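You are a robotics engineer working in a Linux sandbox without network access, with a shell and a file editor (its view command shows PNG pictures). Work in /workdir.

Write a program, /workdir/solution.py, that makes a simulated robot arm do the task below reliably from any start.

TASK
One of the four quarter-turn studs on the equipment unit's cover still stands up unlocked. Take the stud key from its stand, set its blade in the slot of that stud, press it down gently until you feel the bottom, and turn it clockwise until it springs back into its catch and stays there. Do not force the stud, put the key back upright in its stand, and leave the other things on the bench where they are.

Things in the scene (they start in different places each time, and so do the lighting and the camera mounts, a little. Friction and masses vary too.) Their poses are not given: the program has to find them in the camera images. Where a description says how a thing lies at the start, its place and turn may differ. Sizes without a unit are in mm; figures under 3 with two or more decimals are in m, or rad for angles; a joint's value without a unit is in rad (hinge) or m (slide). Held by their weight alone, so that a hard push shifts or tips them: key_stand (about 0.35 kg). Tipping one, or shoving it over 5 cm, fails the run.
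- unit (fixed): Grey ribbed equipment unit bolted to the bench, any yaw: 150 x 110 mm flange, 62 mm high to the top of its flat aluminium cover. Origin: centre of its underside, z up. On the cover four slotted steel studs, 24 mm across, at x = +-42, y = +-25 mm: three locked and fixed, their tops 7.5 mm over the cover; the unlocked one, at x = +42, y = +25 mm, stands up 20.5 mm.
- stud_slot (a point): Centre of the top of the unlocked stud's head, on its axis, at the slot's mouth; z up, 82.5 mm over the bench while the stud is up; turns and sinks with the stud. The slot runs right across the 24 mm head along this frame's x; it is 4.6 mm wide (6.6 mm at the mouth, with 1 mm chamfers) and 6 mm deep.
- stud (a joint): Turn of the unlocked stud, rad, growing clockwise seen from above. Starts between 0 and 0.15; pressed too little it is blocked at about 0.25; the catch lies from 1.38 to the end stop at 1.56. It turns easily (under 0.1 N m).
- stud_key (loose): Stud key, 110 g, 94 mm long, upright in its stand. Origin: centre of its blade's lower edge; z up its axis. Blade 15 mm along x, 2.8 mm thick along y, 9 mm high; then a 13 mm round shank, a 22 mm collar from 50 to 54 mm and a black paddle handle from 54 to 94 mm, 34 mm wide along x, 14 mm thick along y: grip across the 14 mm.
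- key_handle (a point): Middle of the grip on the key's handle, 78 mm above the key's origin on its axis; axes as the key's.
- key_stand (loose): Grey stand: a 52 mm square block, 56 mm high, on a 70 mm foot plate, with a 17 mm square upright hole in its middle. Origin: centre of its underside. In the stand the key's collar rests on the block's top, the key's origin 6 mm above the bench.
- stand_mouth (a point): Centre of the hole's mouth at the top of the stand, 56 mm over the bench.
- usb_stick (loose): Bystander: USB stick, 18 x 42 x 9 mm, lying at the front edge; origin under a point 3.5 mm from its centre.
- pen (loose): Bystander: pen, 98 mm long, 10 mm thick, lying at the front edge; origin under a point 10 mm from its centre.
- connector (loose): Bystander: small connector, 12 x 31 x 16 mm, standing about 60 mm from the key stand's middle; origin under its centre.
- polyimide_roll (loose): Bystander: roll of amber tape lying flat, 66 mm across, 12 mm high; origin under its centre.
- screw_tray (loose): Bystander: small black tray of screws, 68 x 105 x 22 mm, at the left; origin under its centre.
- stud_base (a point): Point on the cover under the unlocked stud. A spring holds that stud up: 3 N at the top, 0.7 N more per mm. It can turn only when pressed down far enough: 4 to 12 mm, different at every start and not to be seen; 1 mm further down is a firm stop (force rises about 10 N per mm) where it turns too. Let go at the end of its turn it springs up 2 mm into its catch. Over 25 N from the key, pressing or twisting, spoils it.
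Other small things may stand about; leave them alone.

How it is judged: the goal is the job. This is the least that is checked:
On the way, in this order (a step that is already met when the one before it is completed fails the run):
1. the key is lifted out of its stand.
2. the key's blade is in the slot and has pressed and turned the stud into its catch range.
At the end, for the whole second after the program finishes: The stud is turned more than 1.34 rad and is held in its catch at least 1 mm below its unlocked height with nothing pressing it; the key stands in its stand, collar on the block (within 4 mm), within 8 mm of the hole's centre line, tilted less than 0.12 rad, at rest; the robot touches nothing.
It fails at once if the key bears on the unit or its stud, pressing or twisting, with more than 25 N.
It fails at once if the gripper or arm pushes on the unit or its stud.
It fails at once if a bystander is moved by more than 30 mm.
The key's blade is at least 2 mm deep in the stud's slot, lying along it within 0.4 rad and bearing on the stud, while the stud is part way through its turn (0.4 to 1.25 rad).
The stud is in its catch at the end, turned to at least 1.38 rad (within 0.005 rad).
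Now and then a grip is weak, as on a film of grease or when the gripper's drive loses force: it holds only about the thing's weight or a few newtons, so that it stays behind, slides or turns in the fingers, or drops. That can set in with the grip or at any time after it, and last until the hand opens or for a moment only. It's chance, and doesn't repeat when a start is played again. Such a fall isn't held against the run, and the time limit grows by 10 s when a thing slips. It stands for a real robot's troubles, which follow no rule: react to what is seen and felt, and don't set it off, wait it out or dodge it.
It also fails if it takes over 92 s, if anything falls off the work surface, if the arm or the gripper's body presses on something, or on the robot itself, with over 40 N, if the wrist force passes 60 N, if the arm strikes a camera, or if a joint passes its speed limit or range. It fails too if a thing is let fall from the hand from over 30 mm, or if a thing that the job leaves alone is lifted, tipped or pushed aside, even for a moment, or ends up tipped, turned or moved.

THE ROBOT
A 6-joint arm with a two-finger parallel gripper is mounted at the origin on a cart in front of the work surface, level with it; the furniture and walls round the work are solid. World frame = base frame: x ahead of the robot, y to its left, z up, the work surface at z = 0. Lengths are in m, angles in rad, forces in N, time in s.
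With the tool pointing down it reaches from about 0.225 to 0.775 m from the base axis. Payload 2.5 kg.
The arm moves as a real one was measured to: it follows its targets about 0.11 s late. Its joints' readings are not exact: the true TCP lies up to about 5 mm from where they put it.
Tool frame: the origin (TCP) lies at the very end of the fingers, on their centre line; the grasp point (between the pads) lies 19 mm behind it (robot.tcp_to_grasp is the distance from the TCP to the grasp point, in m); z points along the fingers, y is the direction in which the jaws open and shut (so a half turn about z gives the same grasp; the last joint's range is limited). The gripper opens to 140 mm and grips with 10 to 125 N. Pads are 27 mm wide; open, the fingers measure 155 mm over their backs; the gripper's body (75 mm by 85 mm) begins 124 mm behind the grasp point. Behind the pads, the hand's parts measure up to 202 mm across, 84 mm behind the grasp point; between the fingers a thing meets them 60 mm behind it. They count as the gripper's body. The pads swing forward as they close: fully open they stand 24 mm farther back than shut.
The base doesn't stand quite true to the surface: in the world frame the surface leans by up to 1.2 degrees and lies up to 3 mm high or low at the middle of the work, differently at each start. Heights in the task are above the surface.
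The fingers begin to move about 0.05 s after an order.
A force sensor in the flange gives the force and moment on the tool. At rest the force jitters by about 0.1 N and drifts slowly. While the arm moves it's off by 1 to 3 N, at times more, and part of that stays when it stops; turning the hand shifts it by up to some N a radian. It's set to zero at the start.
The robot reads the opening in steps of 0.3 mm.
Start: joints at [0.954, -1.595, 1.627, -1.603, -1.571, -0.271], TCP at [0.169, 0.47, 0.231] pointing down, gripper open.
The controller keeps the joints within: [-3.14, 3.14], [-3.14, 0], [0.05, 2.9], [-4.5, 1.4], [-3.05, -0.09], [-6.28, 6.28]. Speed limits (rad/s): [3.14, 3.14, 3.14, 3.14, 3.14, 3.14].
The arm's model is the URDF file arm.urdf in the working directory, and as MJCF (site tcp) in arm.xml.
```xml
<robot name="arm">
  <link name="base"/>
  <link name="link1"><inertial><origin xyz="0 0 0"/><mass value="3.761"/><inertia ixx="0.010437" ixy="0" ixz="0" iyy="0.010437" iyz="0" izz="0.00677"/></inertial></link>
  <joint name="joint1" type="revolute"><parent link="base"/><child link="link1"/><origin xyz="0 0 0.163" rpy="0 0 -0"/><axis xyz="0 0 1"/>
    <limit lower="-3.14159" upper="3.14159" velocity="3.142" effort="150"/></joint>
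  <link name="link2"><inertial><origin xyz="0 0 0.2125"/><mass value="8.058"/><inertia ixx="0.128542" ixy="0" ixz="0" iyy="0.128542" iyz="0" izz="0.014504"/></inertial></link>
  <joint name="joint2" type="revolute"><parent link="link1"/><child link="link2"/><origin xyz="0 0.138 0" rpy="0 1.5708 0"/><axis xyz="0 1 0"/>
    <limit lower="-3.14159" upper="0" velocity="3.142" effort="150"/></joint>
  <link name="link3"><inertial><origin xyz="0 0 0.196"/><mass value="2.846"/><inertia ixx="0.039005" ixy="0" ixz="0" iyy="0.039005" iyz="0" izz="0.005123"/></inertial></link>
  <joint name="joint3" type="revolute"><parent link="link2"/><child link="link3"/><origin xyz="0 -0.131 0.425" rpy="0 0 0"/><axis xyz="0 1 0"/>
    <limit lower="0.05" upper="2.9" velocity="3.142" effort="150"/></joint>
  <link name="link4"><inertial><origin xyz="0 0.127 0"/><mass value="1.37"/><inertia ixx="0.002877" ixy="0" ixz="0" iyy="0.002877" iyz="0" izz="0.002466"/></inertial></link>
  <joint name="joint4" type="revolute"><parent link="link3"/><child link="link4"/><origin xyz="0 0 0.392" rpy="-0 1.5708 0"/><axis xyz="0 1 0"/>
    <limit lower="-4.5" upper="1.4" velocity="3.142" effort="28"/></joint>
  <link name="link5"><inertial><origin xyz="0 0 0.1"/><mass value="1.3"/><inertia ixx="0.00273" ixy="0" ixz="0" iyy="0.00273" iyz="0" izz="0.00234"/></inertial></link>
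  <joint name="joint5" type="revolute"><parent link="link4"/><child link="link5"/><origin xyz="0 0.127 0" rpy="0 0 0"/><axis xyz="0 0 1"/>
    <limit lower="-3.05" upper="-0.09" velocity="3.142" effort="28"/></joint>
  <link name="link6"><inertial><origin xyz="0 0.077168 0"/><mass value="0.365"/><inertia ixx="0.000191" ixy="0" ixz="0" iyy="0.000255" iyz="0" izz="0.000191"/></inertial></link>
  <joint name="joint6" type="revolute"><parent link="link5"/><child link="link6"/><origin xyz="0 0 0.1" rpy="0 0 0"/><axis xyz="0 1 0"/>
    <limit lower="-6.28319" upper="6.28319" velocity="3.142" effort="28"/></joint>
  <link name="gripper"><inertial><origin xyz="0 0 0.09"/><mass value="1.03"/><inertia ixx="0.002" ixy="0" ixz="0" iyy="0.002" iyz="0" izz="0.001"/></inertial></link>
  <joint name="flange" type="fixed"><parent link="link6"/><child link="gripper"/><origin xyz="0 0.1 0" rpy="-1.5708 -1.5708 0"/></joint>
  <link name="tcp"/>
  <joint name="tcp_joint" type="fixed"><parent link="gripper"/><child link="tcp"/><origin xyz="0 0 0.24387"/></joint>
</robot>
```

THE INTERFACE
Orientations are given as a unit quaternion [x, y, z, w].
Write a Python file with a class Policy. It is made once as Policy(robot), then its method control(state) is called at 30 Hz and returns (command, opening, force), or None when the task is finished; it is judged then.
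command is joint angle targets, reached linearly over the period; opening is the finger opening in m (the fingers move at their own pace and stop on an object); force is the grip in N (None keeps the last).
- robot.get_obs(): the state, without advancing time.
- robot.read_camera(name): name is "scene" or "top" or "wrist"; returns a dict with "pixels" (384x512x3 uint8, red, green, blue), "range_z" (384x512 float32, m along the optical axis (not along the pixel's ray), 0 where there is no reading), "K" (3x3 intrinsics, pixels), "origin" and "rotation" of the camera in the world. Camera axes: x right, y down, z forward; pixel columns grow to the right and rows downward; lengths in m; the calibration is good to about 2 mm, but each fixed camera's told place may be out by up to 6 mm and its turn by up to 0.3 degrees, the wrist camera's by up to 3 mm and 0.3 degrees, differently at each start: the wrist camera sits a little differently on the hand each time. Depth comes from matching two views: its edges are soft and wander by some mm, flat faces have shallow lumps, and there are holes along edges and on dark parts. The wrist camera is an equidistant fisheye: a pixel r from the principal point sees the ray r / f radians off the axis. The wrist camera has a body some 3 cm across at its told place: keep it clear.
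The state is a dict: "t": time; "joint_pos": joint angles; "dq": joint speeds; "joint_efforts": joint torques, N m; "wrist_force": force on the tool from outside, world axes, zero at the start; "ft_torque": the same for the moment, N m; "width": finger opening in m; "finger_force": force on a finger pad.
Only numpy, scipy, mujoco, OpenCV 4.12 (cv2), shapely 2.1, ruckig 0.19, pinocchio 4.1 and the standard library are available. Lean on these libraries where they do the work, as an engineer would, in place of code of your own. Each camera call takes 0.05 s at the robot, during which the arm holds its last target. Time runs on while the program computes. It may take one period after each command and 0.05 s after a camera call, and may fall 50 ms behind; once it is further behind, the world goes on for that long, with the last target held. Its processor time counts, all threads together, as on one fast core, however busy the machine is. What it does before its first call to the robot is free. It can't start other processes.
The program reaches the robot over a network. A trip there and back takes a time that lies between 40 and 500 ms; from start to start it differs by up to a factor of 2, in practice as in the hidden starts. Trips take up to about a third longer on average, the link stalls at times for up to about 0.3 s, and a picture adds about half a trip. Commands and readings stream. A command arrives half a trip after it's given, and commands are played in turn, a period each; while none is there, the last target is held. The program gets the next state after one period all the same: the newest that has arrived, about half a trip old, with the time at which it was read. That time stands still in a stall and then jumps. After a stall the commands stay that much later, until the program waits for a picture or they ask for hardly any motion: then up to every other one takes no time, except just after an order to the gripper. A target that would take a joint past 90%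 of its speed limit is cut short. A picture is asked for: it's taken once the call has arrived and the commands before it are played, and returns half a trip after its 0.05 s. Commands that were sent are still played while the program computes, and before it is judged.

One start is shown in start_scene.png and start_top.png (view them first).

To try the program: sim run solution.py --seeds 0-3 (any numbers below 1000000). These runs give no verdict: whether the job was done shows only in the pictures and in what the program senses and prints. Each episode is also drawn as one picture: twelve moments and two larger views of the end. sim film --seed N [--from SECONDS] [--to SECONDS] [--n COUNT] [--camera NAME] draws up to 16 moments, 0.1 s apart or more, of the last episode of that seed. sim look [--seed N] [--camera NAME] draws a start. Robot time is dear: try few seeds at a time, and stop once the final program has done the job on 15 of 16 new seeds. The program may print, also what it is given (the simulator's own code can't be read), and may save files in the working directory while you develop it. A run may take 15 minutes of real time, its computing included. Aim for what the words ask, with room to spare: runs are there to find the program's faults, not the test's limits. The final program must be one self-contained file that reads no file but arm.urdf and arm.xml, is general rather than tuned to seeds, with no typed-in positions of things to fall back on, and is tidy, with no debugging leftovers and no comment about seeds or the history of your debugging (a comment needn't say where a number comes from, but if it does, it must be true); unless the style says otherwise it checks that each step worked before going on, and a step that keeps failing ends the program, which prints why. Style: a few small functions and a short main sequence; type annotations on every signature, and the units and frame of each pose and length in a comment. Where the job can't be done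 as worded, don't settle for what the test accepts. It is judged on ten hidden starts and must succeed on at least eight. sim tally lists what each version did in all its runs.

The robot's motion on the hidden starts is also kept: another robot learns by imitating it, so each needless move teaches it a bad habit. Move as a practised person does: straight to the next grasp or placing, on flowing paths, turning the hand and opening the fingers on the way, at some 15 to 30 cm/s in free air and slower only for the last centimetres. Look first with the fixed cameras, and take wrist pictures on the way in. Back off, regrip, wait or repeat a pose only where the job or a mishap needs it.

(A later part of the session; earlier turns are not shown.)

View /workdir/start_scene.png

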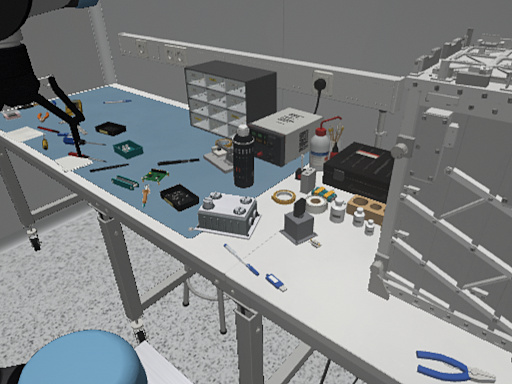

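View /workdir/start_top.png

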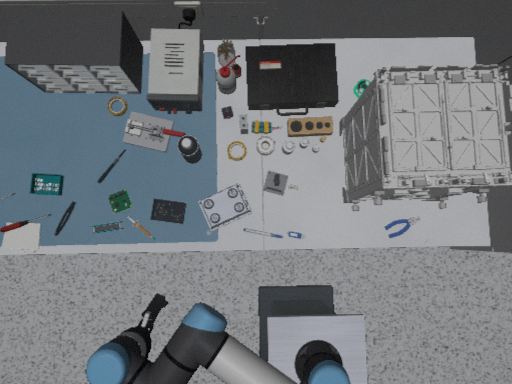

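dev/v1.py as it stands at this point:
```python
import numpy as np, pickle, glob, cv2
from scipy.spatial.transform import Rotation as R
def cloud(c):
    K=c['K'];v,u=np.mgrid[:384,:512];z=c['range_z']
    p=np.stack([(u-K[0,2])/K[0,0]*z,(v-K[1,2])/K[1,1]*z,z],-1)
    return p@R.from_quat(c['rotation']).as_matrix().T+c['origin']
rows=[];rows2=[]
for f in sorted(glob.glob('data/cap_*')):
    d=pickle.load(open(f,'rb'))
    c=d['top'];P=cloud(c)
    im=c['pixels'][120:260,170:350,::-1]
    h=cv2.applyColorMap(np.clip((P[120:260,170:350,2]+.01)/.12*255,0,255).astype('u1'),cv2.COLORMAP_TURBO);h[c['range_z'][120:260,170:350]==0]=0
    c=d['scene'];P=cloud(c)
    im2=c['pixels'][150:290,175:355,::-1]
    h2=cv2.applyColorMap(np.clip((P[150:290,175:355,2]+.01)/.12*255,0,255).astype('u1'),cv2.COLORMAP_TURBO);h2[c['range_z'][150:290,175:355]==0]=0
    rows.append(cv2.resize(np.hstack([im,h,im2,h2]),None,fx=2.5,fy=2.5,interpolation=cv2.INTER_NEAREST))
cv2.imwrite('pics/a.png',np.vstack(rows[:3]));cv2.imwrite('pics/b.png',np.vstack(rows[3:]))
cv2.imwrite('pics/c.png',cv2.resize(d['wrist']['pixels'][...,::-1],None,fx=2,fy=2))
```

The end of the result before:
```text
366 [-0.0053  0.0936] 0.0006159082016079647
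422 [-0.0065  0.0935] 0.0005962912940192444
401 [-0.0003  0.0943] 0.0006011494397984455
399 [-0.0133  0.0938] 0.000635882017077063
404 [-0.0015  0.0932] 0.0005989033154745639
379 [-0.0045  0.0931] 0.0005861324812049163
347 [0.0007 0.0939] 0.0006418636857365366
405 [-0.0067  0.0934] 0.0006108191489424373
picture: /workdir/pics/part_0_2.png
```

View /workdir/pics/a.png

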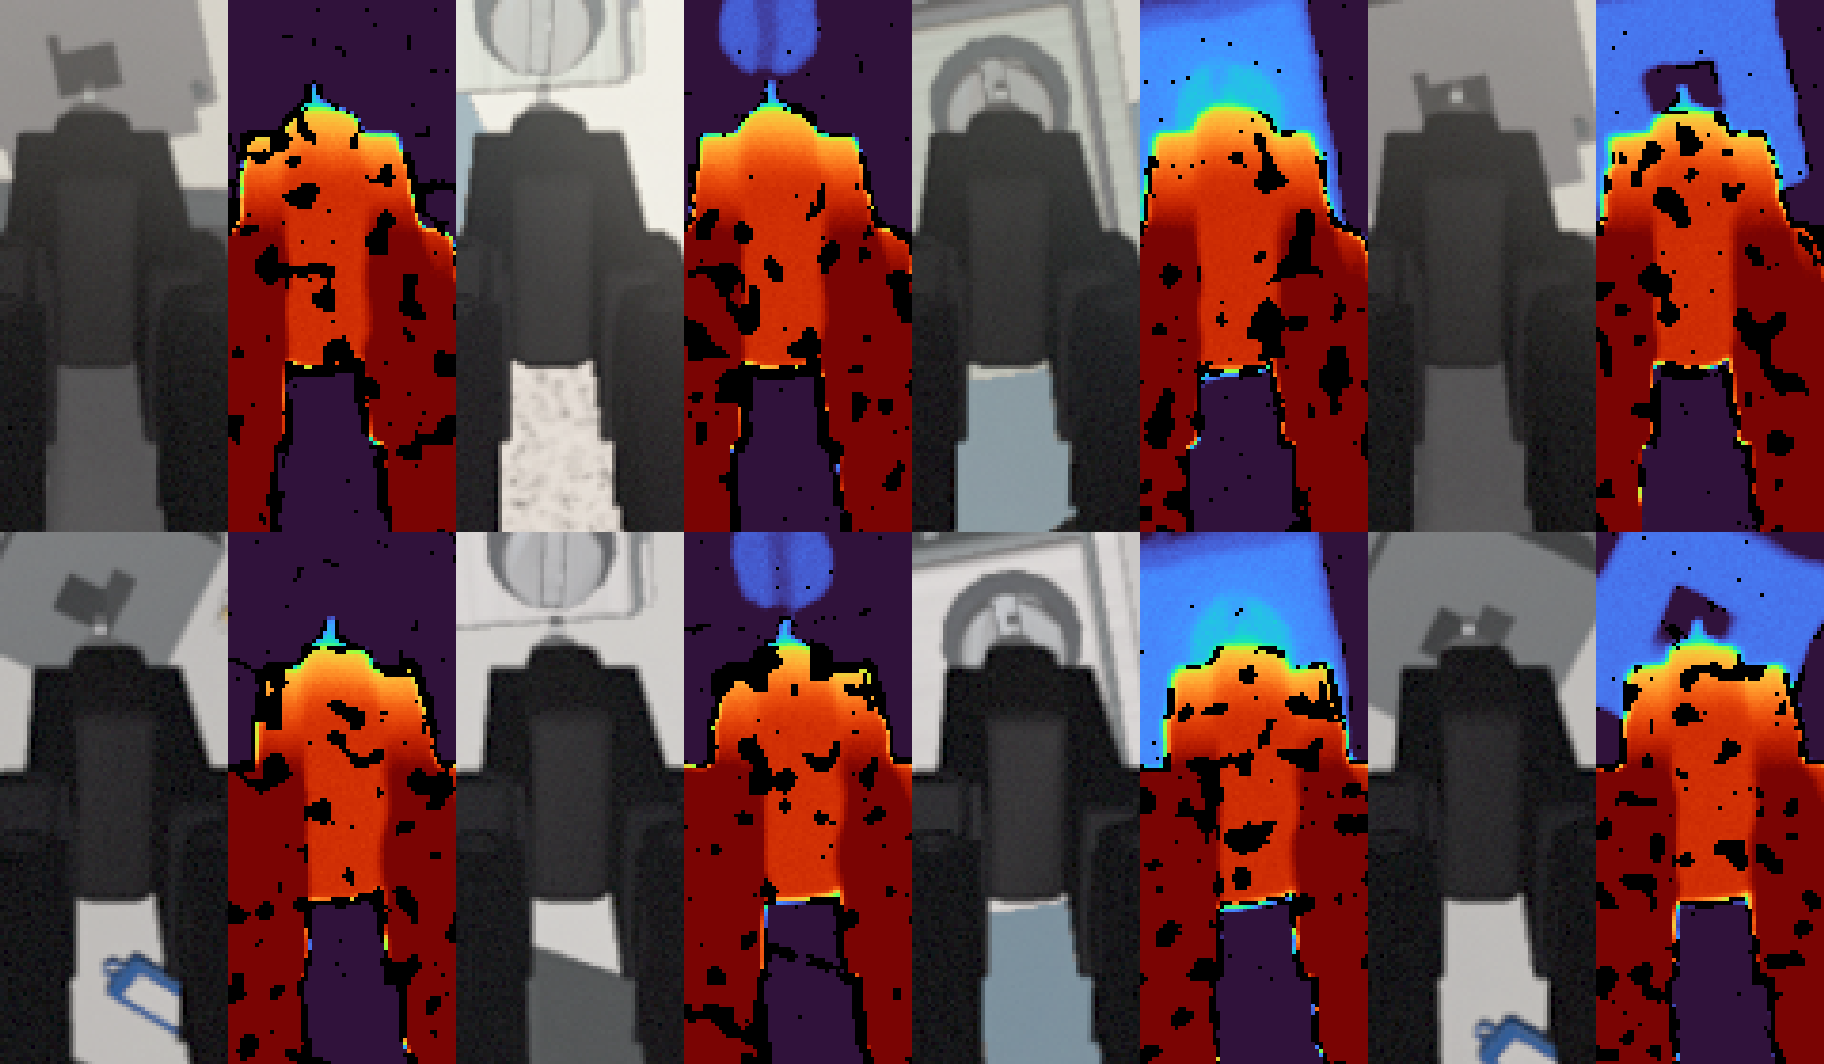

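```bash
cd /workdir; cat > solution.py <<'E'
"""Lock the raised quarter-turn stud with the stud key, then put the key back in its stand.

Units are m, rad, N and s. A pose is a 4x4 matrix. The frames are:
  world  the robot's base
  bench  the world tilted and raised so that the work surface is z = 0
  tool   origin at the fingertips, z along the fingers, y across the jaws, x towards the wrist camera
  key    origin at the middle of the blade's lower edge, z up the key's axis, x along blade and handle
A place is (x, y, z, yaw) of an upright frame in the bench frame.
"""
from collections import deque
from collections.abc import Callable, Iterator
from dataclasses import dataclass
from itertools import product
from typing import Any

import cv2
import mujoco
import numpy as np
from numpy.linalg import inv, norm
from ruckig import InputParameter, OutputParameter, Result, Ruckig, Synchronization
from scipy import ndimage
from scipy.optimize import least_squares
from scipy.spatial.transform import Rotation

Array = np.ndarray
Command = tuple[Array, float, float]  # joint targets (rad), opening (m), grip (N)
Steps = Iterator[Command]

PERIOD = 1 / 30  # s
TRIES = 4

# Key and stand, m: heights in the key frame unless they say otherwise.
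HANDLE_BOTTOM, HANDLE_TOP = 0.054, 0.094
GRIP_HEIGHT = 0.0765
KEY_SEAT, STAND_TOP = 0.006, 0.056  # over the bench

# Unit, m: in the stud's frame (origin at the raised stud's top, axes as the unit's).
STUD_TOP, COVER = 0.0825, 0.062  # over the bench
STUD_FROM_CENTRE = np.array([0.042, 0.025, 0.0])
STUDS = [(0.0, 0.0), (-0.084, 0.0), (0.0, -0.05), (-0.084, -0.05)]
RING_RADIUS, RING_HEIGHT = 0.0162, -0.0195  # dark washer round each stud, as measured in wrist pictures
SLOT_DEPTH, STUD_TRAVEL = 0.006, 0.013
SPRING_RATE, STOP_RATE = 700.0, 10000.0  # N/m
CATCH_START, CATCH_MIDDLE = 1.38, 1.47  # rad clockwise from the unit's x axis
BLADE_PLAY = 0.14  # rad that the key turns ahead of the stud

# Robot.
OPENING, GRIP = 0.045, 40.0  # m, N
FAST, CAREFUL = 0.22, 0.08  # m/s along each axis
HOVER = 0.03  # m between the blade or fingertips and what they come down on
SERVO_RATE = 16000.0  # N/m: the arm gives this way under an upward push
CLEARANCE = 0.02  # m wanted between the arm and tall things


class Failure(Exception):
    """The job can't go on."""


class KeyLost(Exception):
    """The key is no longer between the fingers."""


# ---------------------------------------------------------------- geometry

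def pose(xyz: Any = (0, 0, 0), yaw: float = 0.0, pitch: float = 0.0, roll: float = 0.0) -> Array:
    """Pose from a position (m) and turns about z, the new y and the new x (rad)."""
    matrix = np.eye(4)
    matrix[:3, :3] = Rotation.from_euler("ZYX", [yaw, pitch, roll]).as_matrix()
    matrix[:3, 3] = xyz
    return matrix


def apply(frame: Array, points: Array) -> Array:
    """Points (m) given in a frame, expressed in that frame's parent."""
    return points @ frame[:3, :3].T + frame[:3, 3]


def shifted(place: Array, up: float = 0.0, ahead: float = 0.0, turn: float = 0.0) -> Array:
    """A place moved up and along its own x (m), and turned anticlockwise (rad)."""
    return place + [ahead * np.cos(place[3]), ahead * np.sin(place[3]), up, turn]


def nearest(angle: float, wanted: float, period: float) -> float:
    """The angle plus as many periods as bring it closest to the wanted one (rad)."""
    return angle + period * round((wanted - angle) / period)


def box(low: Any, high: Any, radius: float = 0.0) -> Array:
    """Points whose convex hull is a box with rounded edges (m)."""
    corners = np.array(list(product(*zip(np.add(low, radius), np.subtract(high, radius)))))
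    rays = np.array([ray for ray in product((-1, 0, 1), repeat=3) if any(ray)])
    return (corners[:, None] + radius * rays / norm(rays, axis=1)[:, None]).reshape(-1, 3)


HANDLE = box((-0.0168, -0.007, HANDLE_BOTTOM), (0.0168, 0.007, HANDLE_TOP), 0.003)  # m, key frame
RING = np.array([(RING_RADIUS * np.cos(a), RING_RADIUS * np.sin(a), RING_HEIGHT)
                 for a in np.linspace(0, 2 * np.pi, 48, endpoint=False)])  # m, stud frame


# ---------------------------------------------------------------- pictures

class Picture:
    """One camera reading. `camera` is the camera's pose in the frame that results are wanted in."""

    def __init__(self, reading: dict[str, Any], fisheye: bool) -> None:
        self.pixels, self.depth = reading["pixels"], reading["range_z"]
        self.grey = cv2.GaussianBlur(self.pixels.mean(axis=2, dtype=np.float32), (0, 0), 0.6)
        self.focal, self.centre = reading["K"][0, 0], reading["K"][:2, 2]
        self.camera = pose(reading["origin"])
        self.camera[:3, :3] = Rotation.from_quat(reading["rotation"]).as_matrix()
        rays = (np.dstack(np.indices(self.depth.shape)[::-1]) - self.centre) / self.focal
        if fisheye:
            angle = norm(rays, axis=2, keepdims=True) + 1e-9
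            rays *= np.tan(angle) / angle
        self.cloud = np.dstack([rays * self.depth[..., None], self.depth])  # m, camera frame

    def points(self, frame: Array = np.eye(4)) -> Array:
        """The measured points (m) in the given frame."""
        return apply(inv(frame) @ self.camera, self.cloud[self.depth > 0])

    def project(self, points: Array) -> Array:
        """Fisheye pixel (column, row) of points (m)."""
        local = (points - self.camera[:3, 3]) @ self.camera[:3, :3]
        radius = norm(local[..., :2], axis=-1, keepdims=True) + 1e-12
        return self.centre + self.focal * np.arctan2(radius, local[..., 2:]) * local[..., :2] / radius

    def brightness(self, pixels: Array) -> Array:
        """Grey level at fractional pixels (column, row)."""
        return ndimage.map_coordinates(self.grey, [pixels[..., 1], pixels[..., 0]], order=1, mode="nearest")


def outline(pixels: Array) -> tuple[Array, Array]:
    """Evenly spaced pixels round the convex hull of the given ones, and their outward normals."""
    hull = cv2.convexHull(pixels.astype(np.float32))[:, 0].astype(float)
    sides = np.roll(hull, -1, axis=0) - hull
    starts = np.r_[0, np.cumsum(norm(sides, axis=1))]
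    along = np.arange(0, starts[-1], 1.5)
    side = np.searchsorted(starts, along, "right") - 1
    tangents = sides[side] / norm(sides[side], axis=1)[:, None]
    return hull[side] + tangents * (along - starts[side])[:, None], tangents[:, ::-1] * [1, -1]


def best_shift(picture: Picture, pixels: Array, normals: Array, search: int) -> Array:
    """The shift (pixels) that best lays an outline round something dark."""
    shifts = np.array(list(product(range(-search, search + 1), repeat=2)))
    outside, inside = (picture.brightness(pixels + step * normals + shifts[:, None]) for step in (1.2, -1.2))
    return shifts[np.clip((outside - inside) / (outside + inside + 10), -0.25, 0.25).sum(axis=1).argmax()]


def find_edges(picture: Picture, pixels: Array, normals: Array, reach: float) -> tuple[Array, Array]:
    """The sharpest dark-to-bright edge within reach (pixels) along each normal, and whether it is clear."""
    steps = np.arange(-reach, reach + 0.01, 0.2)
    outside, inside = (picture.brightness(pixels[:, None] + (steps + s)[:, None] * normals[:, None])
                       for s in (0.75, -0.75))
    peak = ((outside - inside).argmax(axis=1))
    rows = np.arange(len(peak))
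    clear = (peak > 0) & (peak < len(steps) - 1) & (inside[rows, peak] < 0.9 * outside[rows, peak] - 2)
    return pixels + steps[peak, None] * normals, clear


def fit_outlines(picture: Picture, shapes: Callable[[Array], list[Array]], guess: Array, spread: Any, search: int,
                 usable: Callable[[Array, Array], Array] | None = None) -> tuple[Array, int]:
    """Fit the parameters of dark convex shapes to their outlines in a wrist picture.

    `shapes` gives each shape's points (m) for a set of parameters, `spread` how far each parameter may
    be from its guess, and `usable` picks outline pixels by position and normal.
    Returns the parameters and the number of edge points that agree with them.
    """
    scaled = np.zeros(len(guess))
    for reach in (3.5, 2.5, 1.5, 1.5):
        parts = [outline(picture.project(shape)) for shape in shapes(guess + scaled * spread)]
        owner = np.concatenate([np.full(len(part[0]), i) for i, part in enumerate(parts)])
        pixels, normals = (np.vstack(column) for column in zip(*parts))
        keep = usable(pixels, normals) if usable else np.ones(len(pixels), bool)
        if reach > 3:
            pixels = pixels + best_shift(picture, pixels[keep][::2], normals[keep][::2], search)
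        edges, clear = find_edges(picture, pixels, normals, reach)
        edges, normals, owner = edges[keep & clear], normals[keep & clear], owner[keep & clear]

        def misfit(trial: Array) -> Array:
            """Pixels by which each edge lies outside its shape, then a weak pull to the guess."""
            extents = [(normals[owner == i] @ picture.project(shape).T).max(axis=1)
                       for i, shape in enumerate(shapes(guess + trial * spread))]
            return np.r_[(edges * normals).sum(axis=1) - np.concatenate(extents), 0.3 * trial]

        result = least_squares(misfit, scaled, loss="cauchy", f_scale=reach / 5, max_nfev=8)
        scaled = result.x
    return guess + scaled * spread, int((abs(result.fun[:len(edges)]) < 0.5).sum())


# ---------------------------------------------------------------- first look, from the top camera

def find_bench(top: Picture) -> Array:
    """World pose of the bench frame. The more colourful half is left out, since the mat lies proud."""
    points = top.points()
    colour = cv2.cvtColor(top.pixels, cv2.COLOR_RGB2HSV)[..., 1][top.depth > 0]
    level = (abs(points[:, 2]) < 0.03) & (points[:, 0] > 0.3) & (norm(points[:, :2], axis=1) < 0.8)
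    points = points[level & (colour <= np.median(colour[level]))]
    basis = np.c_[points[:, :2], np.ones(len(points))]
    plane = np.array([0, 0, np.median(points[:, 2])])
    for tolerance in (0.02, 0.01, 0.006, 0.004, 0.004):
        close = abs(basis @ plane - points[:, 2]) < tolerance
        plane = np.linalg.lstsq(basis[close], points[close, 2], rcond=None)[0]
    return pose((0, 0, plane[2]), pitch=-plane[0], roll=plane[1])


def find_block(top: Picture, length: float, width: float, height: float, peak: float) -> tuple[Array, Array]:
    """Points (bench frame) and rough place of the flat-topped thing nearest to the given size (m)."""
    points = apply(top.camera, top.cloud)
    raised = (top.depth > 0) & (points[..., 2] > 0.045) & (norm(points[..., :2], axis=2) < 0.8)
    labels, _ = ndimage.label(ndimage.binary_opening(ndimage.binary_closing(raised)))
    found = []
    for label in np.flatnonzero(np.bincount(labels[raised])[1:] > 60) + 1:
        block = points[raised & (labels == label)]
        centre, size, degrees = cv2.minAreaRect(block[:, :2].astype(np.float32))
        measured = [max(size), min(size), *np.percentile(block[:, 2], [50, 98])]
        yaw = np.radians(degrees + 90 * (size[1] > size[0]))
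        found.append((norm(np.subtract(measured, [length, width, height, peak])), block, np.r_[centre, 0, yaw]))
    misfit, block, place = min(found, key=lambda entry: entry[0], default=(np.inf, None, None))
    if misfit > 0.035:
        raise Failure(f"the top camera shows no block of {length} x {width} x {height} m")
    return block, place


def guess_key(points: Array, seat: float) -> Array:
    """Rough place of the standing key, from the points round it and the height of its origin (m, bench)."""
    handle = points[abs(points[:, 2] - seat - HANDLE_TOP + 0.005) < 0.015, :2]
    if len(handle) < 5:
        raise Failure("the key's handle isn't to be seen")
    long_axis = np.linalg.eigh(np.cov(handle.T))[1][:, 1]
    return np.r_[handle.mean(axis=0), seat, np.arctan2(long_axis[1], long_axis[0])]


def guess_stud(top: Picture) -> Array:
    """Rough place of the raised stud, with the unit's yaw: the higher of the two corners it can be at."""
    block, centre = find_block(top, 0.13, 0.094, COVER, 0.075)
    options = [np.r_[apply(pose(centre[:3], yaw), STUD_FROM_CENTRE)[:2], STUD_TOP, yaw]
               for yaw in (centre[3], centre[3] + np.pi)]
    return max(options, key=lambda stud: np.percentile(block[norm(block[:, :2] - stud[:2], axis=1) < 0.014, 2], 75))


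def find_obstacles(top: Picture) -> Array:
    """Points (m, bench frame) on top of the tall things that stand on the bench, one per cm."""
    points = top.points()
    front_edge = np.percentile(points[(abs(points[:, 2]) < 0.005) & (points[:, 0] > 0.3), 0], 1)
    tall = points[(points[:, 2] > 0.12) & (points[:, 0] > front_edge) & (norm(points[:, :2], axis=1) < 0.9)]
    return tall[np.unique(np.round(tall / 0.01).astype(int) @ [1, 10**3, 10**6], return_index=True)[1]]


# ---------------------------------------------------------------- close looks, from the wrist camera

def camera_shift(picture: Picture, width: float) -> Array:
    """How far the wrist camera sits from its told place (m, tool frame), from the wide open fingertips.

    The picture's camera pose is in the tool frame.
    """
    pads = [box((-0.0135, y, -0.054), (0.0135, y + 0.0066, -0.024)) for y in (-width / 2 - 0.0066, width / 2)]
    tip_row = max(picture.project(pad)[:, 1].min() for pad in pads)

    def tips_and_inner_edges(pixels: Array, normals: Array) -> Array:
        return (pixels[:, 1] < tip_row + 18) & (normals[:, 0] * np.sign(pixels[:, 0] - picture.centre[0]) < 0.3)

    shift, support = fit_outlines(picture, lambda s: [pad - s for pad in pads], np.zeros(3), 0.003, 8,
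                                  tips_and_inner_edges)
    if support < 15:
        raise Failure("the wrist camera doesn't show the fingertips")
    return shift


def locate_key(picture: Picture, rough: Array) -> Array:
    """Place of the key in its stand: height from the stand's top, the rest from the handle's outline."""
    points = picture.points()
    points = points[norm(points[:, :2] - rough[:2], axis=1) < 0.035]
    rise = STAND_TOP - KEY_SEAT
    seat = np.median(points[abs(points[:, 2] - rough[2] - rise) < 0.015, 2]) - rise
    guess = guess_key(points, seat)
    fit, support = fit_outlines(picture, lambda p: [apply(pose((p[0], p[1], seat), p[2]), HANDLE)],
                                guess[[0, 1, 3]], np.array([0.005, 0.005, 0.2]), 6)
    if support < 45:
        raise Failure("the key doesn't stand upright in its stand")
    return np.array([fit[0], fit[1], seat, nearest(fit[2], rough[3], np.pi)])


def locate_stud(picture: Picture, rough: Array) -> Array:
    """Place of the stud's top when it is up, with the unit's yaw, from the washers round the four studs."""
    def rings(place: Array) -> list[Array]:
        frame = pose(place[:3], place[3])
        return [apply(frame, RING + (x, y, 0)) for x, y in STUDS]

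    place, support = fit_outlines(picture, rings, rough, np.array([0.01, 0.01, 0.005, 0.05]), 14)
    if support < 80:
        raise Failure("the wrist camera doesn't show the unit's studs")
    return place


def read_stud(picture: Picture, stud: Array) -> tuple[float, float]:
    """How far the stud is turned (rad, clockwise) and how far it is sunk (m)."""
    frame = pose(stud[:3], stud[3])
    points = picture.points(frame)
    head = (norm(points[:, :2], axis=1) < 0.01) & (abs(points[:, 2] + 0.006) < 0.01)
    if head.sum() < 50:
        raise Failure("the stud's head is hidden")
    top = np.percentile(points[head, 2], 65)
    patch = np.stack(np.meshgrid(np.linspace(-0.009, 0.009, 25), np.linspace(-0.0045, 0.0045, 23), top), -1)[:, :, 0]

    def stripiness(turn: float) -> float:
        profile = np.median(picture.brightness(picture.project(apply(frame @ pose(yaw=-turn), patch))), axis=1)
        return float(np.square(np.diff(profile)).sum())

    turns = np.arange(-0.1, 1.7, 0.02)
    scores = ndimage.gaussian_filter1d([stripiness(turn) for turn in turns], 1.5)
    return float(turns[scores.argmax()]), float(-top)


def locate_held_key(picture: Picture, tool: Array) -> Array:
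    """Pose of the key in the tool frame; `tool` is the tool's pose in the bench frame.

    The jaws fix it sideways. Slide and tilt come from the depth of the handle's top,
    and the offset along the pads from the handle's two ends.
    """
    hand = pose(roll=np.pi)
    points = picture.points(tool @ hand)
    strip = points[(abs(points[:, 1]) < 0.0035) & (abs(points[:, 0]) < 0.04) & (abs(points[:, 2] - 0.022) < 0.025)]
    if len(strip) < 100:
        raise KeyLost
    tilts, heights = np.arange(-0.8, 0.8, 0.04), np.arange(-0.01, 0.055, 0.001)
    votes = np.array([np.histogram(strip @ [np.sin(t), 0, np.cos(t)], heights)[0] for t in tilts])
    row, column = np.unravel_index((votes[:, 1:] + votes[:, :-1]).argmax(), votes[:, 1:].shape)
    tilt, height = tilts[row], heights[column + 1]
    for tolerance in (0.002, 0.0015):
        along, _, up = apply(pose(pitch=-tilt), strip).T
        face = abs(up - height) < tolerance
        middle = np.percentile(along[face], [2, 98]).mean()
        face &= abs(along - middle) < 0.012
        slope, height = np.polyfit(along[face], up[face], 1)
        tilt -= slope

    def held(p: Array) -> Array:
        return hand @ pose(pitch=p[1]) @ pose((p[0], 0, height - HANDLE_TOP))

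    fit, _ = fit_outlines(picture, lambda p: [apply(tool @ held(p), HANDLE)], np.array([middle, tilt]),
                          np.array([0.003, 0.003]), 3, lambda _, normals: abs(normals[:, 0]) < 0.3)
    return held(fit)


# ---------------------------------------------------------------- the arm

class Arm:
    """Kinematics and smooth motion. It steers the key frame, whether the key is held or still to be taken."""

    def __init__(self) -> None:
        self.model = mujoco.MjModel.from_xml_path("arm.xml")
        self.data = mujoco.MjData(self.model)
        self.joints = np.zeros(6)  # last targets, rad
        self.bench = np.eye(4)  # bench frame in the world
        self.held = np.eye(4)  # key frame in the tool frame
        self.planner, self.now, self.next = Ruckig(6, PERIOD), InputParameter(6), OutputParameter(6)
        self.now.synchronization = Synchronization.Phase
        self.now.max_acceleration = [0.7] * 3 + [4.0] * 3
        self.now.max_jerk = [4.0] * 3 + [25.0] * 3

    @property
    def target(self) -> Array:
        """Commanded key frame in the bench frame: x, y, z (m), yaw, pitch, roll (rad)."""
        return np.array(self.now.current_position)

    def tool(self, joints: Array) -> Array:
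        """Tool pose in the bench frame."""
        self.data.qpos[:] = joints
        mujoco.mj_kinematics(self.model, self.data)
        tool = np.eye(4)
        tool[:3, :3], tool[:3, 3] = self.data.site_xmat[0].reshape(3, 3), self.data.site_xpos[0]
        return inv(self.bench) @ tool

    def solve(self, tool: Array) -> Array:
        """Joint angles near the last ones that give a tool pose in the bench frame."""
        joints, jacobian = self.joints.copy(), np.zeros((6, 6))
        for _ in range(40):
            at = self.tool(joints)
            error = np.array([tool[:3, 3] - at[:3, 3], Rotation.from_matrix(tool[:3, :3] @ at[:3, :3].T).as_rotvec()])
            if abs(error).max() < 1e-6:
                return joints
            mujoco.mj_comPos(self.model, self.data)
            mujoco.mj_jacSite(self.model, self.data, jacobian[:3], jacobian[3:], 0)
            step = np.linalg.solve(jacobian, (error @ self.bench[:3, :3].T).ravel())
            joints += step / max(1.0, abs(step).max() / 0.4)
        raise Failure("a pose is out of reach")

    def clearance(self, tool: Array, obstacles: Array) -> float:
        """Gap (m) from wrist, hand and camera to the columns under the obstacle points, at a tool pose."""
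        self.tool(self.solve(tool))
        housing, wrist, knuckle = apply(inv(self.bench), self.data.xpos[4:7])
        balls = [(housing + share * (wrist - housing), 0.043) for share in np.linspace(-0.2, 1, 7)]
        balls += [(knuckle + share * (tool[:3, 3] - knuckle), 0.045) for share in np.linspace(-0.1, 0.55, 6)]
        balls += [(apply(tool, np.array(at)), 0.025)
                  for at in ((0, 0.055, -0.1), (0, -0.055, -0.1), (0.081, -0.007, -0.223))]
        return min(norm(np.maximum(centre - obstacles, [-np.inf, -np.inf, 0]), axis=1).min(initial=1.0) - radius
                   for centre, radius in balls)

    def steer(self, held: Array) -> None:
        """Steer another key pose in the tool frame from now on. The arm is at rest and doesn't move."""
        self.held = held
        key = self.tool(self.joints) @ held
        yaw, pitch, roll = Rotation.from_matrix(key[:3, :3]).as_euler("ZYX")
        self.jump(np.r_[key[:3, 3], nearest(yaw, self.target[3], 2 * np.pi), pitch, roll])

    def jump(self, target: Array) -> None:
        """Make a nearby target the commanded one, without smoothing."""
        self.now.current_position = target.tolist()
        self.now.current_velocity = self.now.current_acceleration = [0.0] * 6
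        self.joints = self.solve(pose(target[:3], *target[3:]) @ inv(self.held))

    def advance(self, goal: Array, speed: float, turn_rate: float) -> bool:
        """One period of jerk-limited motion to a target (at m/s, rad/s); true once it is reached."""
        self.now.target_position = goal.tolist()
        self.now.max_velocity = [speed] * 3 + [turn_rate] * 3
        result = self.planner.update(self.now, self.next)
        self.next.pass_to_input(self.now)
        self.joints = self.solve(pose(self.target[:3], *self.target[3:]) @ inv(self.held))
        return result == Result.Finished


# ---------------------------------------------------------------- the job

@dataclass
class Touch:
    """What is felt at one moment."""
    height: float  # of the key's origin by the joint readings, m, bench frame
    push: float  # upward force on the tool, N
    twist: float  # moment about the vertical, anticlockwise, N m


class Policy:
    def __init__(self, robot: Any) -> None:
        self.robot, self.arm = robot, Arm()
        self.state: dict[str, Any] = {}
        self.felt: deque[Touch] = deque(maxlen=150)
        self.opening, self.holding, self.locked = OPENING, False, False
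        self.mount = self.told_mount = np.eye(4)  # true and told wrist camera pose in the tool frame
        self.home = self.stud = np.zeros(4)  # places of the key in its stand and of the raised stud's top
        self.obstacles = np.zeros((0, 3))  # m, bench frame
        self.steps = self.job()

    def control(self, state: dict[str, Any]) -> Command | None:
        if state["t"] != self.state.get("t"):
            key = self.arm.tool(state["joint_pos"]) @ self.arm.held
            self.felt.append(Touch(key[2, 3], state["wrist_force"][2], state["ft_torque"][2]))
        self.state = state
        try:
            return next(self.steps, None)
        except Failure as failure:
            print(f"Stopped: {failure}")
            return None

    def job(self) -> Steps:
        """The main sequence."""
        self.survey()
        for _ in range(TRIES):
            try:
                yield from self.take_key()
                yield from self.lock_stud()
                yield from self.put_key_back()
                print("The stud is locked and the key is back in its stand.")
                return
            except KeyLost:
                print("The key slipped out of the fingers.")
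                self.holding, self.opening = False, OPENING
        raise Failure("the key keeps slipping")

    # ---- moving, feeling and looking

    def command(self) -> Command:
        if self.holding and self.state["width"] < 0.006:
            raise KeyLost
        return self.arm.joints, self.opening, GRIP

    def move(self, place: Array, speed: float = FAST, blend: float = 0.0, turn_rate: float = 1.5) -> Steps:
        """Take the key frame to a place, or to within `blend` (m) of it so that the next move flows on."""
        goal = np.r_[place, np.zeros(6 - len(place))]
        done = False
        while not done:
            done = self.arm.advance(goal, speed, turn_rate) or norm(self.arm.target[:3] - goal[:3]) < blend
            yield self.command()

    def creep(self, lead: float) -> Command:
        """Go down, at most `lead` (m) below the last read height, which bounds the force whatever the delay."""
        target = self.arm.target
        target[2] -= np.clip(target[2] - self.felt[-1].height + lead, 0.0, 0.012 * PERIOD)
        self.arm.jump(target)
        return self.command()

    def wait_for(self, condition: Callable[[], bool], what: str) -> Steps:
        deadline = self.state["t"] + 3.0
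        while not condition():
            if self.state["t"] > deadline:
                raise Failure(f"waited in vain for {what}")
            yield self.command()

    def recent(self, count: int) -> Touch:
        """Median of the last readings."""
        return Touch(*np.median([(t.height, t.push, t.twist) for t in list(self.felt)[-count:]], axis=0))

    def look(self) -> Picture:
        """A wrist picture in the bench frame. A held key is measured in it and steered accordingly."""
        picture = Picture(self.robot.read_camera("wrist"), fisheye=True)
        tool = inv(self.arm.bench) @ picture.camera @ inv(self.told_mount)
        picture.camera = tool @ self.mount
        if self.holding:
            self.arm.steer(locate_held_key(picture, tool))
        return picture

    # ---- steps

    def survey(self) -> None:
        """Find bench, key and stud from above, and calibrate the wrist camera, before the arm moves."""
        self.arm.joints = np.array(self.state["joint_pos"])
        top = Picture(self.robot.read_camera("top"), fisheye=False)
        wrist = Picture(self.robot.read_camera("wrist"), fisheye=True)
        self.told_mount = wrist.camera = inv(self.arm.tool(self.arm.joints)) @ wrist.camera
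        self.mount = pose(camera_shift(wrist, self.state["width"])) @ self.told_mount
        self.arm.bench = find_bench(top)
        top.camera = inv(self.arm.bench) @ top.camera
        self.home = guess_key(find_block(top, 0.052, 0.048, STAND_TOP, 0.098)[0], KEY_SEAT)
        self.stud = guess_stud(top)
        self.obstacles = find_obstacles(top)
        self.arm.steer(self.grasp(0.0))

    def grasp(self, lean: float) -> Array:
        """Key pose in the tool frame for a grip across the handle, the hand leaning by an angle (rad)."""
        return pose((0, 0, -self.robot.tcp_to_grasp), roll=np.pi) @ pose(pitch=-lean) @ pose((0, 0, -GRIP_HEIGHT))

    def plan_grasp(self) -> None:
        """Choose the grip that needs the least lean and turn to keep the arm clear of tall things."""
        facing = nearest(self.home[3], self.arm.target[3] - self.arm.joints[0] + np.arctan2(*self.home[1::-1]), np.pi)
        yaws = (facing, nearest(facing + np.pi, self.arm.target[3], 2 * np.pi))
        options = sorted(product(yaws, np.linspace(-0.3, 0.3, 13)), key=lambda o: abs(o[1]) + 0.22 * (o[0] != facing))
        gaps = []
        for yaw, lean in options:
            gaps.append(self.arm.clearance(pose(self.home[:3], yaw) @ inv(self.grasp(lean)), self.obstacles))
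            if gaps[-1] > CLEARANCE:
                break
        if max(gaps) < 0:
            raise Failure("the arm has no room to take the key")
        yaw, lean = options[np.argmax(gaps)]
        self.home = np.r_[self.home[:3], yaw]
        self.arm.steer(self.grasp(lean))

    def take_key(self) -> Steps:
        self.plan_grasp()
        yield from self.move(shifted(self.home, up=0.04 + HOVER))
        seen = locate_key(self.look(), self.home)
        self.stud = self.stud + np.r_[seen[:3] - self.home[:3], 0]
        self.home = seen
        yield from self.move(self.home, 0.15)
        self.opening = 0.0
        yield from self.wait_for(lambda: self.state["width"] < 0.015, "the fingers to close")
        self.holding = True
        yield from self.move(np.r_[self.home[:2], self.stud[2] + HOVER, self.home[3]], blend=0.025)

    def lock_stud(self) -> Steps:
        half_way = nearest(self.stud[3], self.home[3] + np.pi / 4, np.pi) - self.stud[3]
        turn = 0.07
        for _ in range(TRIES):
            if self.locked:
                return
            yield from self.move(shifted(shifted(self.stud, turn=half_way - turn), up=HOVER, ahead=-0.015))
            picture = self.look()
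            self.stud = locate_stud(picture, self.stud)
            turn, sunk = read_stud(picture, self.stud)
            self.locked = turn > CATCH_START and sunk > 0.001
            if not self.locked:
                yield from self.work_stud(shifted(self.stud, up=-sunk, turn=half_way - turn),
                                          self.stud[3] + half_way - CATCH_MIDDLE - BLADE_PLAY)
        if not self.locked:
            raise Failure("the stud won't stay in its catch")

    def work_stud(self, slot: Array, last_yaw: float) -> Steps:
        """Set the blade in the slot (a place), press, turn the key to `last_yaw` (rad) and lift it out."""
        yield from self.move(shifted(slot, up=0.007), CAREFUL, blend=0.004)
        yield from self.move(shifted(slot, up=-0.002), 0.03)
        free = self.recent(15).push
        for _ in range(TRIES):
            spring = yield from self.press(slot[2], free)
            if spring is None:
                break
            if (yield from self.turn(last_yaw, free + spring / 2)):
                self.locked = yield from self.let_up(free + 0.35 * spring)
                break
        yield from self.move(np.r_[self.arm.target[:2], self.stud[2] + HOVER, self.arm.target[3]], blend=0.015)

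    def press(self, mouth: float, free: float) -> Steps:
        """Press until the firm stop is felt and stay there; gives the spring's force (N), or None if it failed.

        `mouth` is the slot's height (m, bench frame) and `free` the force reading without contact (N).
        """
        while self.felt[-1].height > self.stud[2] - SLOT_DEPTH - STUD_TRAVEL - 0.012:
            now = self.recent(2)
            force = now.push - free
            if self.recent(4).push - free > 2.5 and now.height > mouth - 0.003:
                print("The blade missed the slot.")
                return None
            before = [t.push - free + SPRING_RATE * (t.height - now.height)
                      for t in list(self.felt)[-45:] if 0.0005 < t.height - now.height < 0.002]
            spring = np.median(before) if before else force
            if spring > 5.0 and force > spring + 2.5:
                stop = now.height + (force - spring) / STOP_RATE
                yield from self.move(np.r_[self.arm.target[:2], stop - spring / SERVO_RATE, self.arm.target[3]])
                return spring
            if force > 16.0:
                break
            yield self.creep(max(force, 0) / SERVO_RATE + min(0.0013, (18.0 - force) / 6500))
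        print("The stud's bottom wasn't felt.")
        return None

    def turn(self, last_yaw: float, least_push: float) -> Steps:
        """Turn clockwise to a yaw (rad); gives false if the stud resists or the push (N) fades on the way."""
        goal = self.arm.target
        first_yaw, goal[3] = goal[3], last_yaw
        self.felt[-1].twist = self.recent(10).twist
        twists = deque([self.recent(10).twist] * 15, maxlen=15)
        while not self.arm.advance(goal, CAREFUL, 0.5 if first_yaw - self.arm.target[3] < 0.4 else 1.0):
            yield self.command()
            now = self.recent(3)
            twists.append(now.twist)
            if now.twist - twists[0] > 0.08 or now.push < least_push:
                print("The turn was interrupted.")
                yield from self.move(np.r_[goal[:3], min(first_yaw, self.arm.target[3] + 0.3)])
                return False
        yield self.command()
        return True

    def let_up(self, least_push: float) -> Steps:
        """Lift slowly; gives true if the spring followed the key for as far as the catch is deep, and no more."""
        yield from self.move(shifted(self.arm.target[:4], up=0.0055, turn=0.03), 0.01, blend=0.0005)
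        bottom = min(t.height for t in list(self.felt)[-25:])
        rise = np.r_[self.arm.target[:2], self.stud[2] + HOVER, self.arm.target[3], 0, 0]
        while self.felt[-1].height < bottom + 0.005:
            self.arm.advance(rise, CAREFUL, 1.0)
            yield self.command()
        pushed = [t.height - bottom for t in list(self.felt)[-25:] if t.push > least_push]
        unloaded = [t.height - bottom for t in list(self.felt)[-25:] if t.push <= least_push]
        return bool(max(pushed, default=0) > 0.0018 and min(unloaded, default=1) < 0.0043)

    def put_key_back(self) -> Steps:
        depth = STAND_TOP - KEY_SEAT
        yield from self.move(np.r_[self.home[:2], self.stud[2] + HOVER, self.home[3]], blend=0.03)
        for miss in (0.0, 0.0025, -0.0025, 0.005, -0.005):
            yield from self.move(shifted(self.home, up=depth + HOVER / 2))
            self.look()
            seat = shifted(self.home, ahead=miss)
            yield from self.move(shifted(seat, up=depth + 0.002), CAREFUL)
            free = self.recent(15).push
            if (yield from self.lower(seat[2] + depth - 0.011, free, 0.002)):
                print("The key missed the stand's hole.")
                continue
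            yield from self.move(shifted(seat, up=0.003), CAREFUL)
            if (yield from self.lower(seat[2] - 0.01, free, 0.001)):
                break
        else:
            raise Failure("the key won't go into its stand")
        self.holding, self.opening = False, OPENING
        yield from self.wait_for(lambda: self.state["width"] > 0.02, "the fingers to open")
        yield from self.move(shifted(self.home, up=0.04 + HOVER))

    def lower(self, height: float, free: float, lead: float) -> Steps:
        """Creep down to a height (m, bench frame); gives true if the key touched something first."""
        while self.arm.target[2] > height:
            if self.recent(2).push - free > 3.0:
                self.arm.jump(np.r_[self.arm.target[:2], self.felt[-1].height, self.arm.target[3:]])
                return True
            yield self.creep(lead)
        return False
E
cat > dev/wrap.py <<'E'

# ======== development wrapper
import pickle as _pk, time as _tm, traceback as _tb
np.set_printoptions(precision=4,suppress=True,linewidth=170)
_P=Policy
def _logged(name,fmt):
    f=globals()[name]
    def g(*a,**k):
        r=f(*a,**k);print('  %.1f'%_S.state['t'],name,fmt(r,a));return r
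    globals()[name]=g
def _h(r,a):
    d=inv(_S.arm.held)@r;return d[:3,3]*1000,Rotation.from_matrix(d[:3,:3]).as_rotvec().round(3)
_logged('locate_held_key',_h)
_logged('locate_key',lambda r,a:(r,(r-a[1])*1000))
_logged('locate_stud',lambda r,a:(r,(r-a[1])*1000))
_logged('read_stud',lambda r,a:np.array(r))
class _R:
    def __init__(s,r): s.r=r;s.pics=[];s.tcp_to_grasp=r.tcp_to_grasp
    def get_obs(s): return s.r.get_obs()
    def read_camera(s,n):
        c=s.r.read_camera(n);s.pics.append((n,_S.state['t'],c,_S.arm.held.copy()));return c
class Policy(_P):
    def __init__(s,r):
        global _S;_S=s;s.log=[];super().__init__(_R(r));s.name=None
    def tag(s):
        g=s.steps;n=[]
        while g is not None and g.gi_frame: n.append(g.gi_code.co_name);g=g.gi_yieldfrom
        return '/'.join(x for x in n[1:] if x!='move')
    def control(s,st):
        try: c=super().control(st)
        except Exception: _tb.print_exc(file=__import__('sys').stdout);c=None
        s.log.append((st,c,s.tag(),s.felt[-1].height,s.arm.target))
        if s.name is None: s.name='data/run_%s_%d_%d.pkl'%(_TAG,s.home[0]*1000,s.home[1]*1000);print(s.name,'lean %.2f'%Rotation.from_matrix(s.arm.held[:3,:3]).as_euler('ZYX')[1],'yaw %.2f'%s.home[3])
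        if c is None or (abs(st['wrist_force']).max()>35 and len(s.log)%5==0):
            _pk.dump(dict(log=s.log,pics=s.robot.pics,bench=s.arm.bench,mount=s.mount,told=s.told_mount,home=s.home,stud=s.stud),open(s.name,'wb'))
        if c is None:
            pk={}
            for l in s.log: k=l[2].split('/')[-1];pk[k]=max(pk.get(k,-9),round(l[0]['wrist_force'][2],1))
            print('  Fz peaks',{k:float(v) for k,v in pk.items() if v>3})
        return c
E
cat > dev/go.sh <<'E'
#!/bin/sh
# usage: go.sh tag seeds [extra]
cd /workdir; (cat solution.py; echo "_TAG='$1'"; cat dev/wrap.py; [ -n "$3" ] && cat $3) > dev/t.py; sim run dev/t.py --seeds $2 | grep -v "printed:" | sed 's/peaks (forces.*limit)/peaks/'
E
chmod +x dev/go.sh
cat > dev/off.py <<'E'
import sys;sys.path.insert(0,'.')
from solution import *
import pickle,glob,time
np.set_printoptions(precision=4,suppress=True,linewidth=170)
for f in sorted(glob.glob('data/cap_*')):
    d=pickle.load(open(f,'rb'))
    class R:
        tcp_to_grasp=.0188
        def read_camera(s,n): return d[n]
    p=Policy(R());p.state=d['st'];t=time.process_time();p.survey();t1=time.process_time();p.plan_grasp();t2=time.process_time()
    print(p.home,p.stud,(p.mount-p.told_mount)[:3,3]*1000,len(p.obstacles),Rotation.from_matrix(p.arm.held[:3,:3]).as_euler('ZYX')[1],p.arm.clearance(pose(p.home[:3],p.home[3])@inv(p.arm.held),p.obstacles),t1-t,t2-t1)
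for f in sorted(glob.glob('data/r1_*')):
    p,log=pickle.load(open(f,'rb'));o=p['o'];B=find_bench(Picture(p['top'],False));r=[]
    for n in ['k1','s0','s1','s2','s3','s4']:
        c=Picture(p[n],True);c.camera=inv(B)@c.camera
        u=locate_stud(c,np.r_[apply(inv(B),o['stud'][:3]),o['stud'][3]]);r.append(read_stud(c,u))
    print(np.array(r).T)
E
python dev/off.py
```

```text
[ 0.4364  0.119   0.006  -0.3521] [0.5285 0.3314 0.0825 0.508 ] [-0.7827  0.5092  0.9356] 3125 0.0 0.15459928647599303 0.4167028840000002 0.01579246699999981
[0.5303 0.1064 0.006  0.4938] [0.5151 0.3544 0.0825 1.545 ] [ 1.6176 -0.2382 -0.6383] 3340 0.0 0.0773471857757228 0.6366466039999998 0.01615662200000001
[0.5322 0.143  0.006  0.5258] [0.5096 0.2752 0.0825 3.6062] [ 1.1267 -0.1735  0.6332] 3250 0.0 0.08495265682307739 0.5385884489999997 0.01572634800000028
[ 0.4146  0.1273  0.006  -0.0118] [0.4703 0.2925 0.0825 2.8329] [0.6644 2.5259 0.1654] 3225 0.0 0.16006575773670711 0.5703842400000001 0.015504704999999674
[ 0.4915  0.038   0.006  -0.6921] [0.4901 0.2461 0.0825 3.5327] [-3.0903 -0.3775 -1.437 ] 3447 0.0 0.0655830037985512 0.524514301 0.01535520899999998
[ 0.6098  0.0146  0.006  -0.8649] [0.5189 0.2736 0.0825 3.6226] [-0.9764  0.406  -2.5332] 3314 -0.19999999999999996 0.024976372666339328 0.47586345799999963 0.09450367400000026
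[[0.08   0.12   0.1    0.1    0.1    0.1   ]
 [0.0004 0.0006 0.0003 0.0003 0.0007 0.0004]]
[[ 0.02    0.14    0.12    0.12    0.12    0.1   ]
 [-0.     -0.0006 -0.0002 -0.0013 -0.0011 -0.0011]]
[[ 0.      0.04    0.06    0.02    0.02    0.04  ]
 [-0.0009 -0.0007 -0.0009 -0.0007 -0.0009 -0.0011]]
[[ 0.04    0.12    0.12    0.1     0.06    0.1   ]
 [ 0.0004 -0.      0.0001  0.0002  0.0004 -0.0003]]
```

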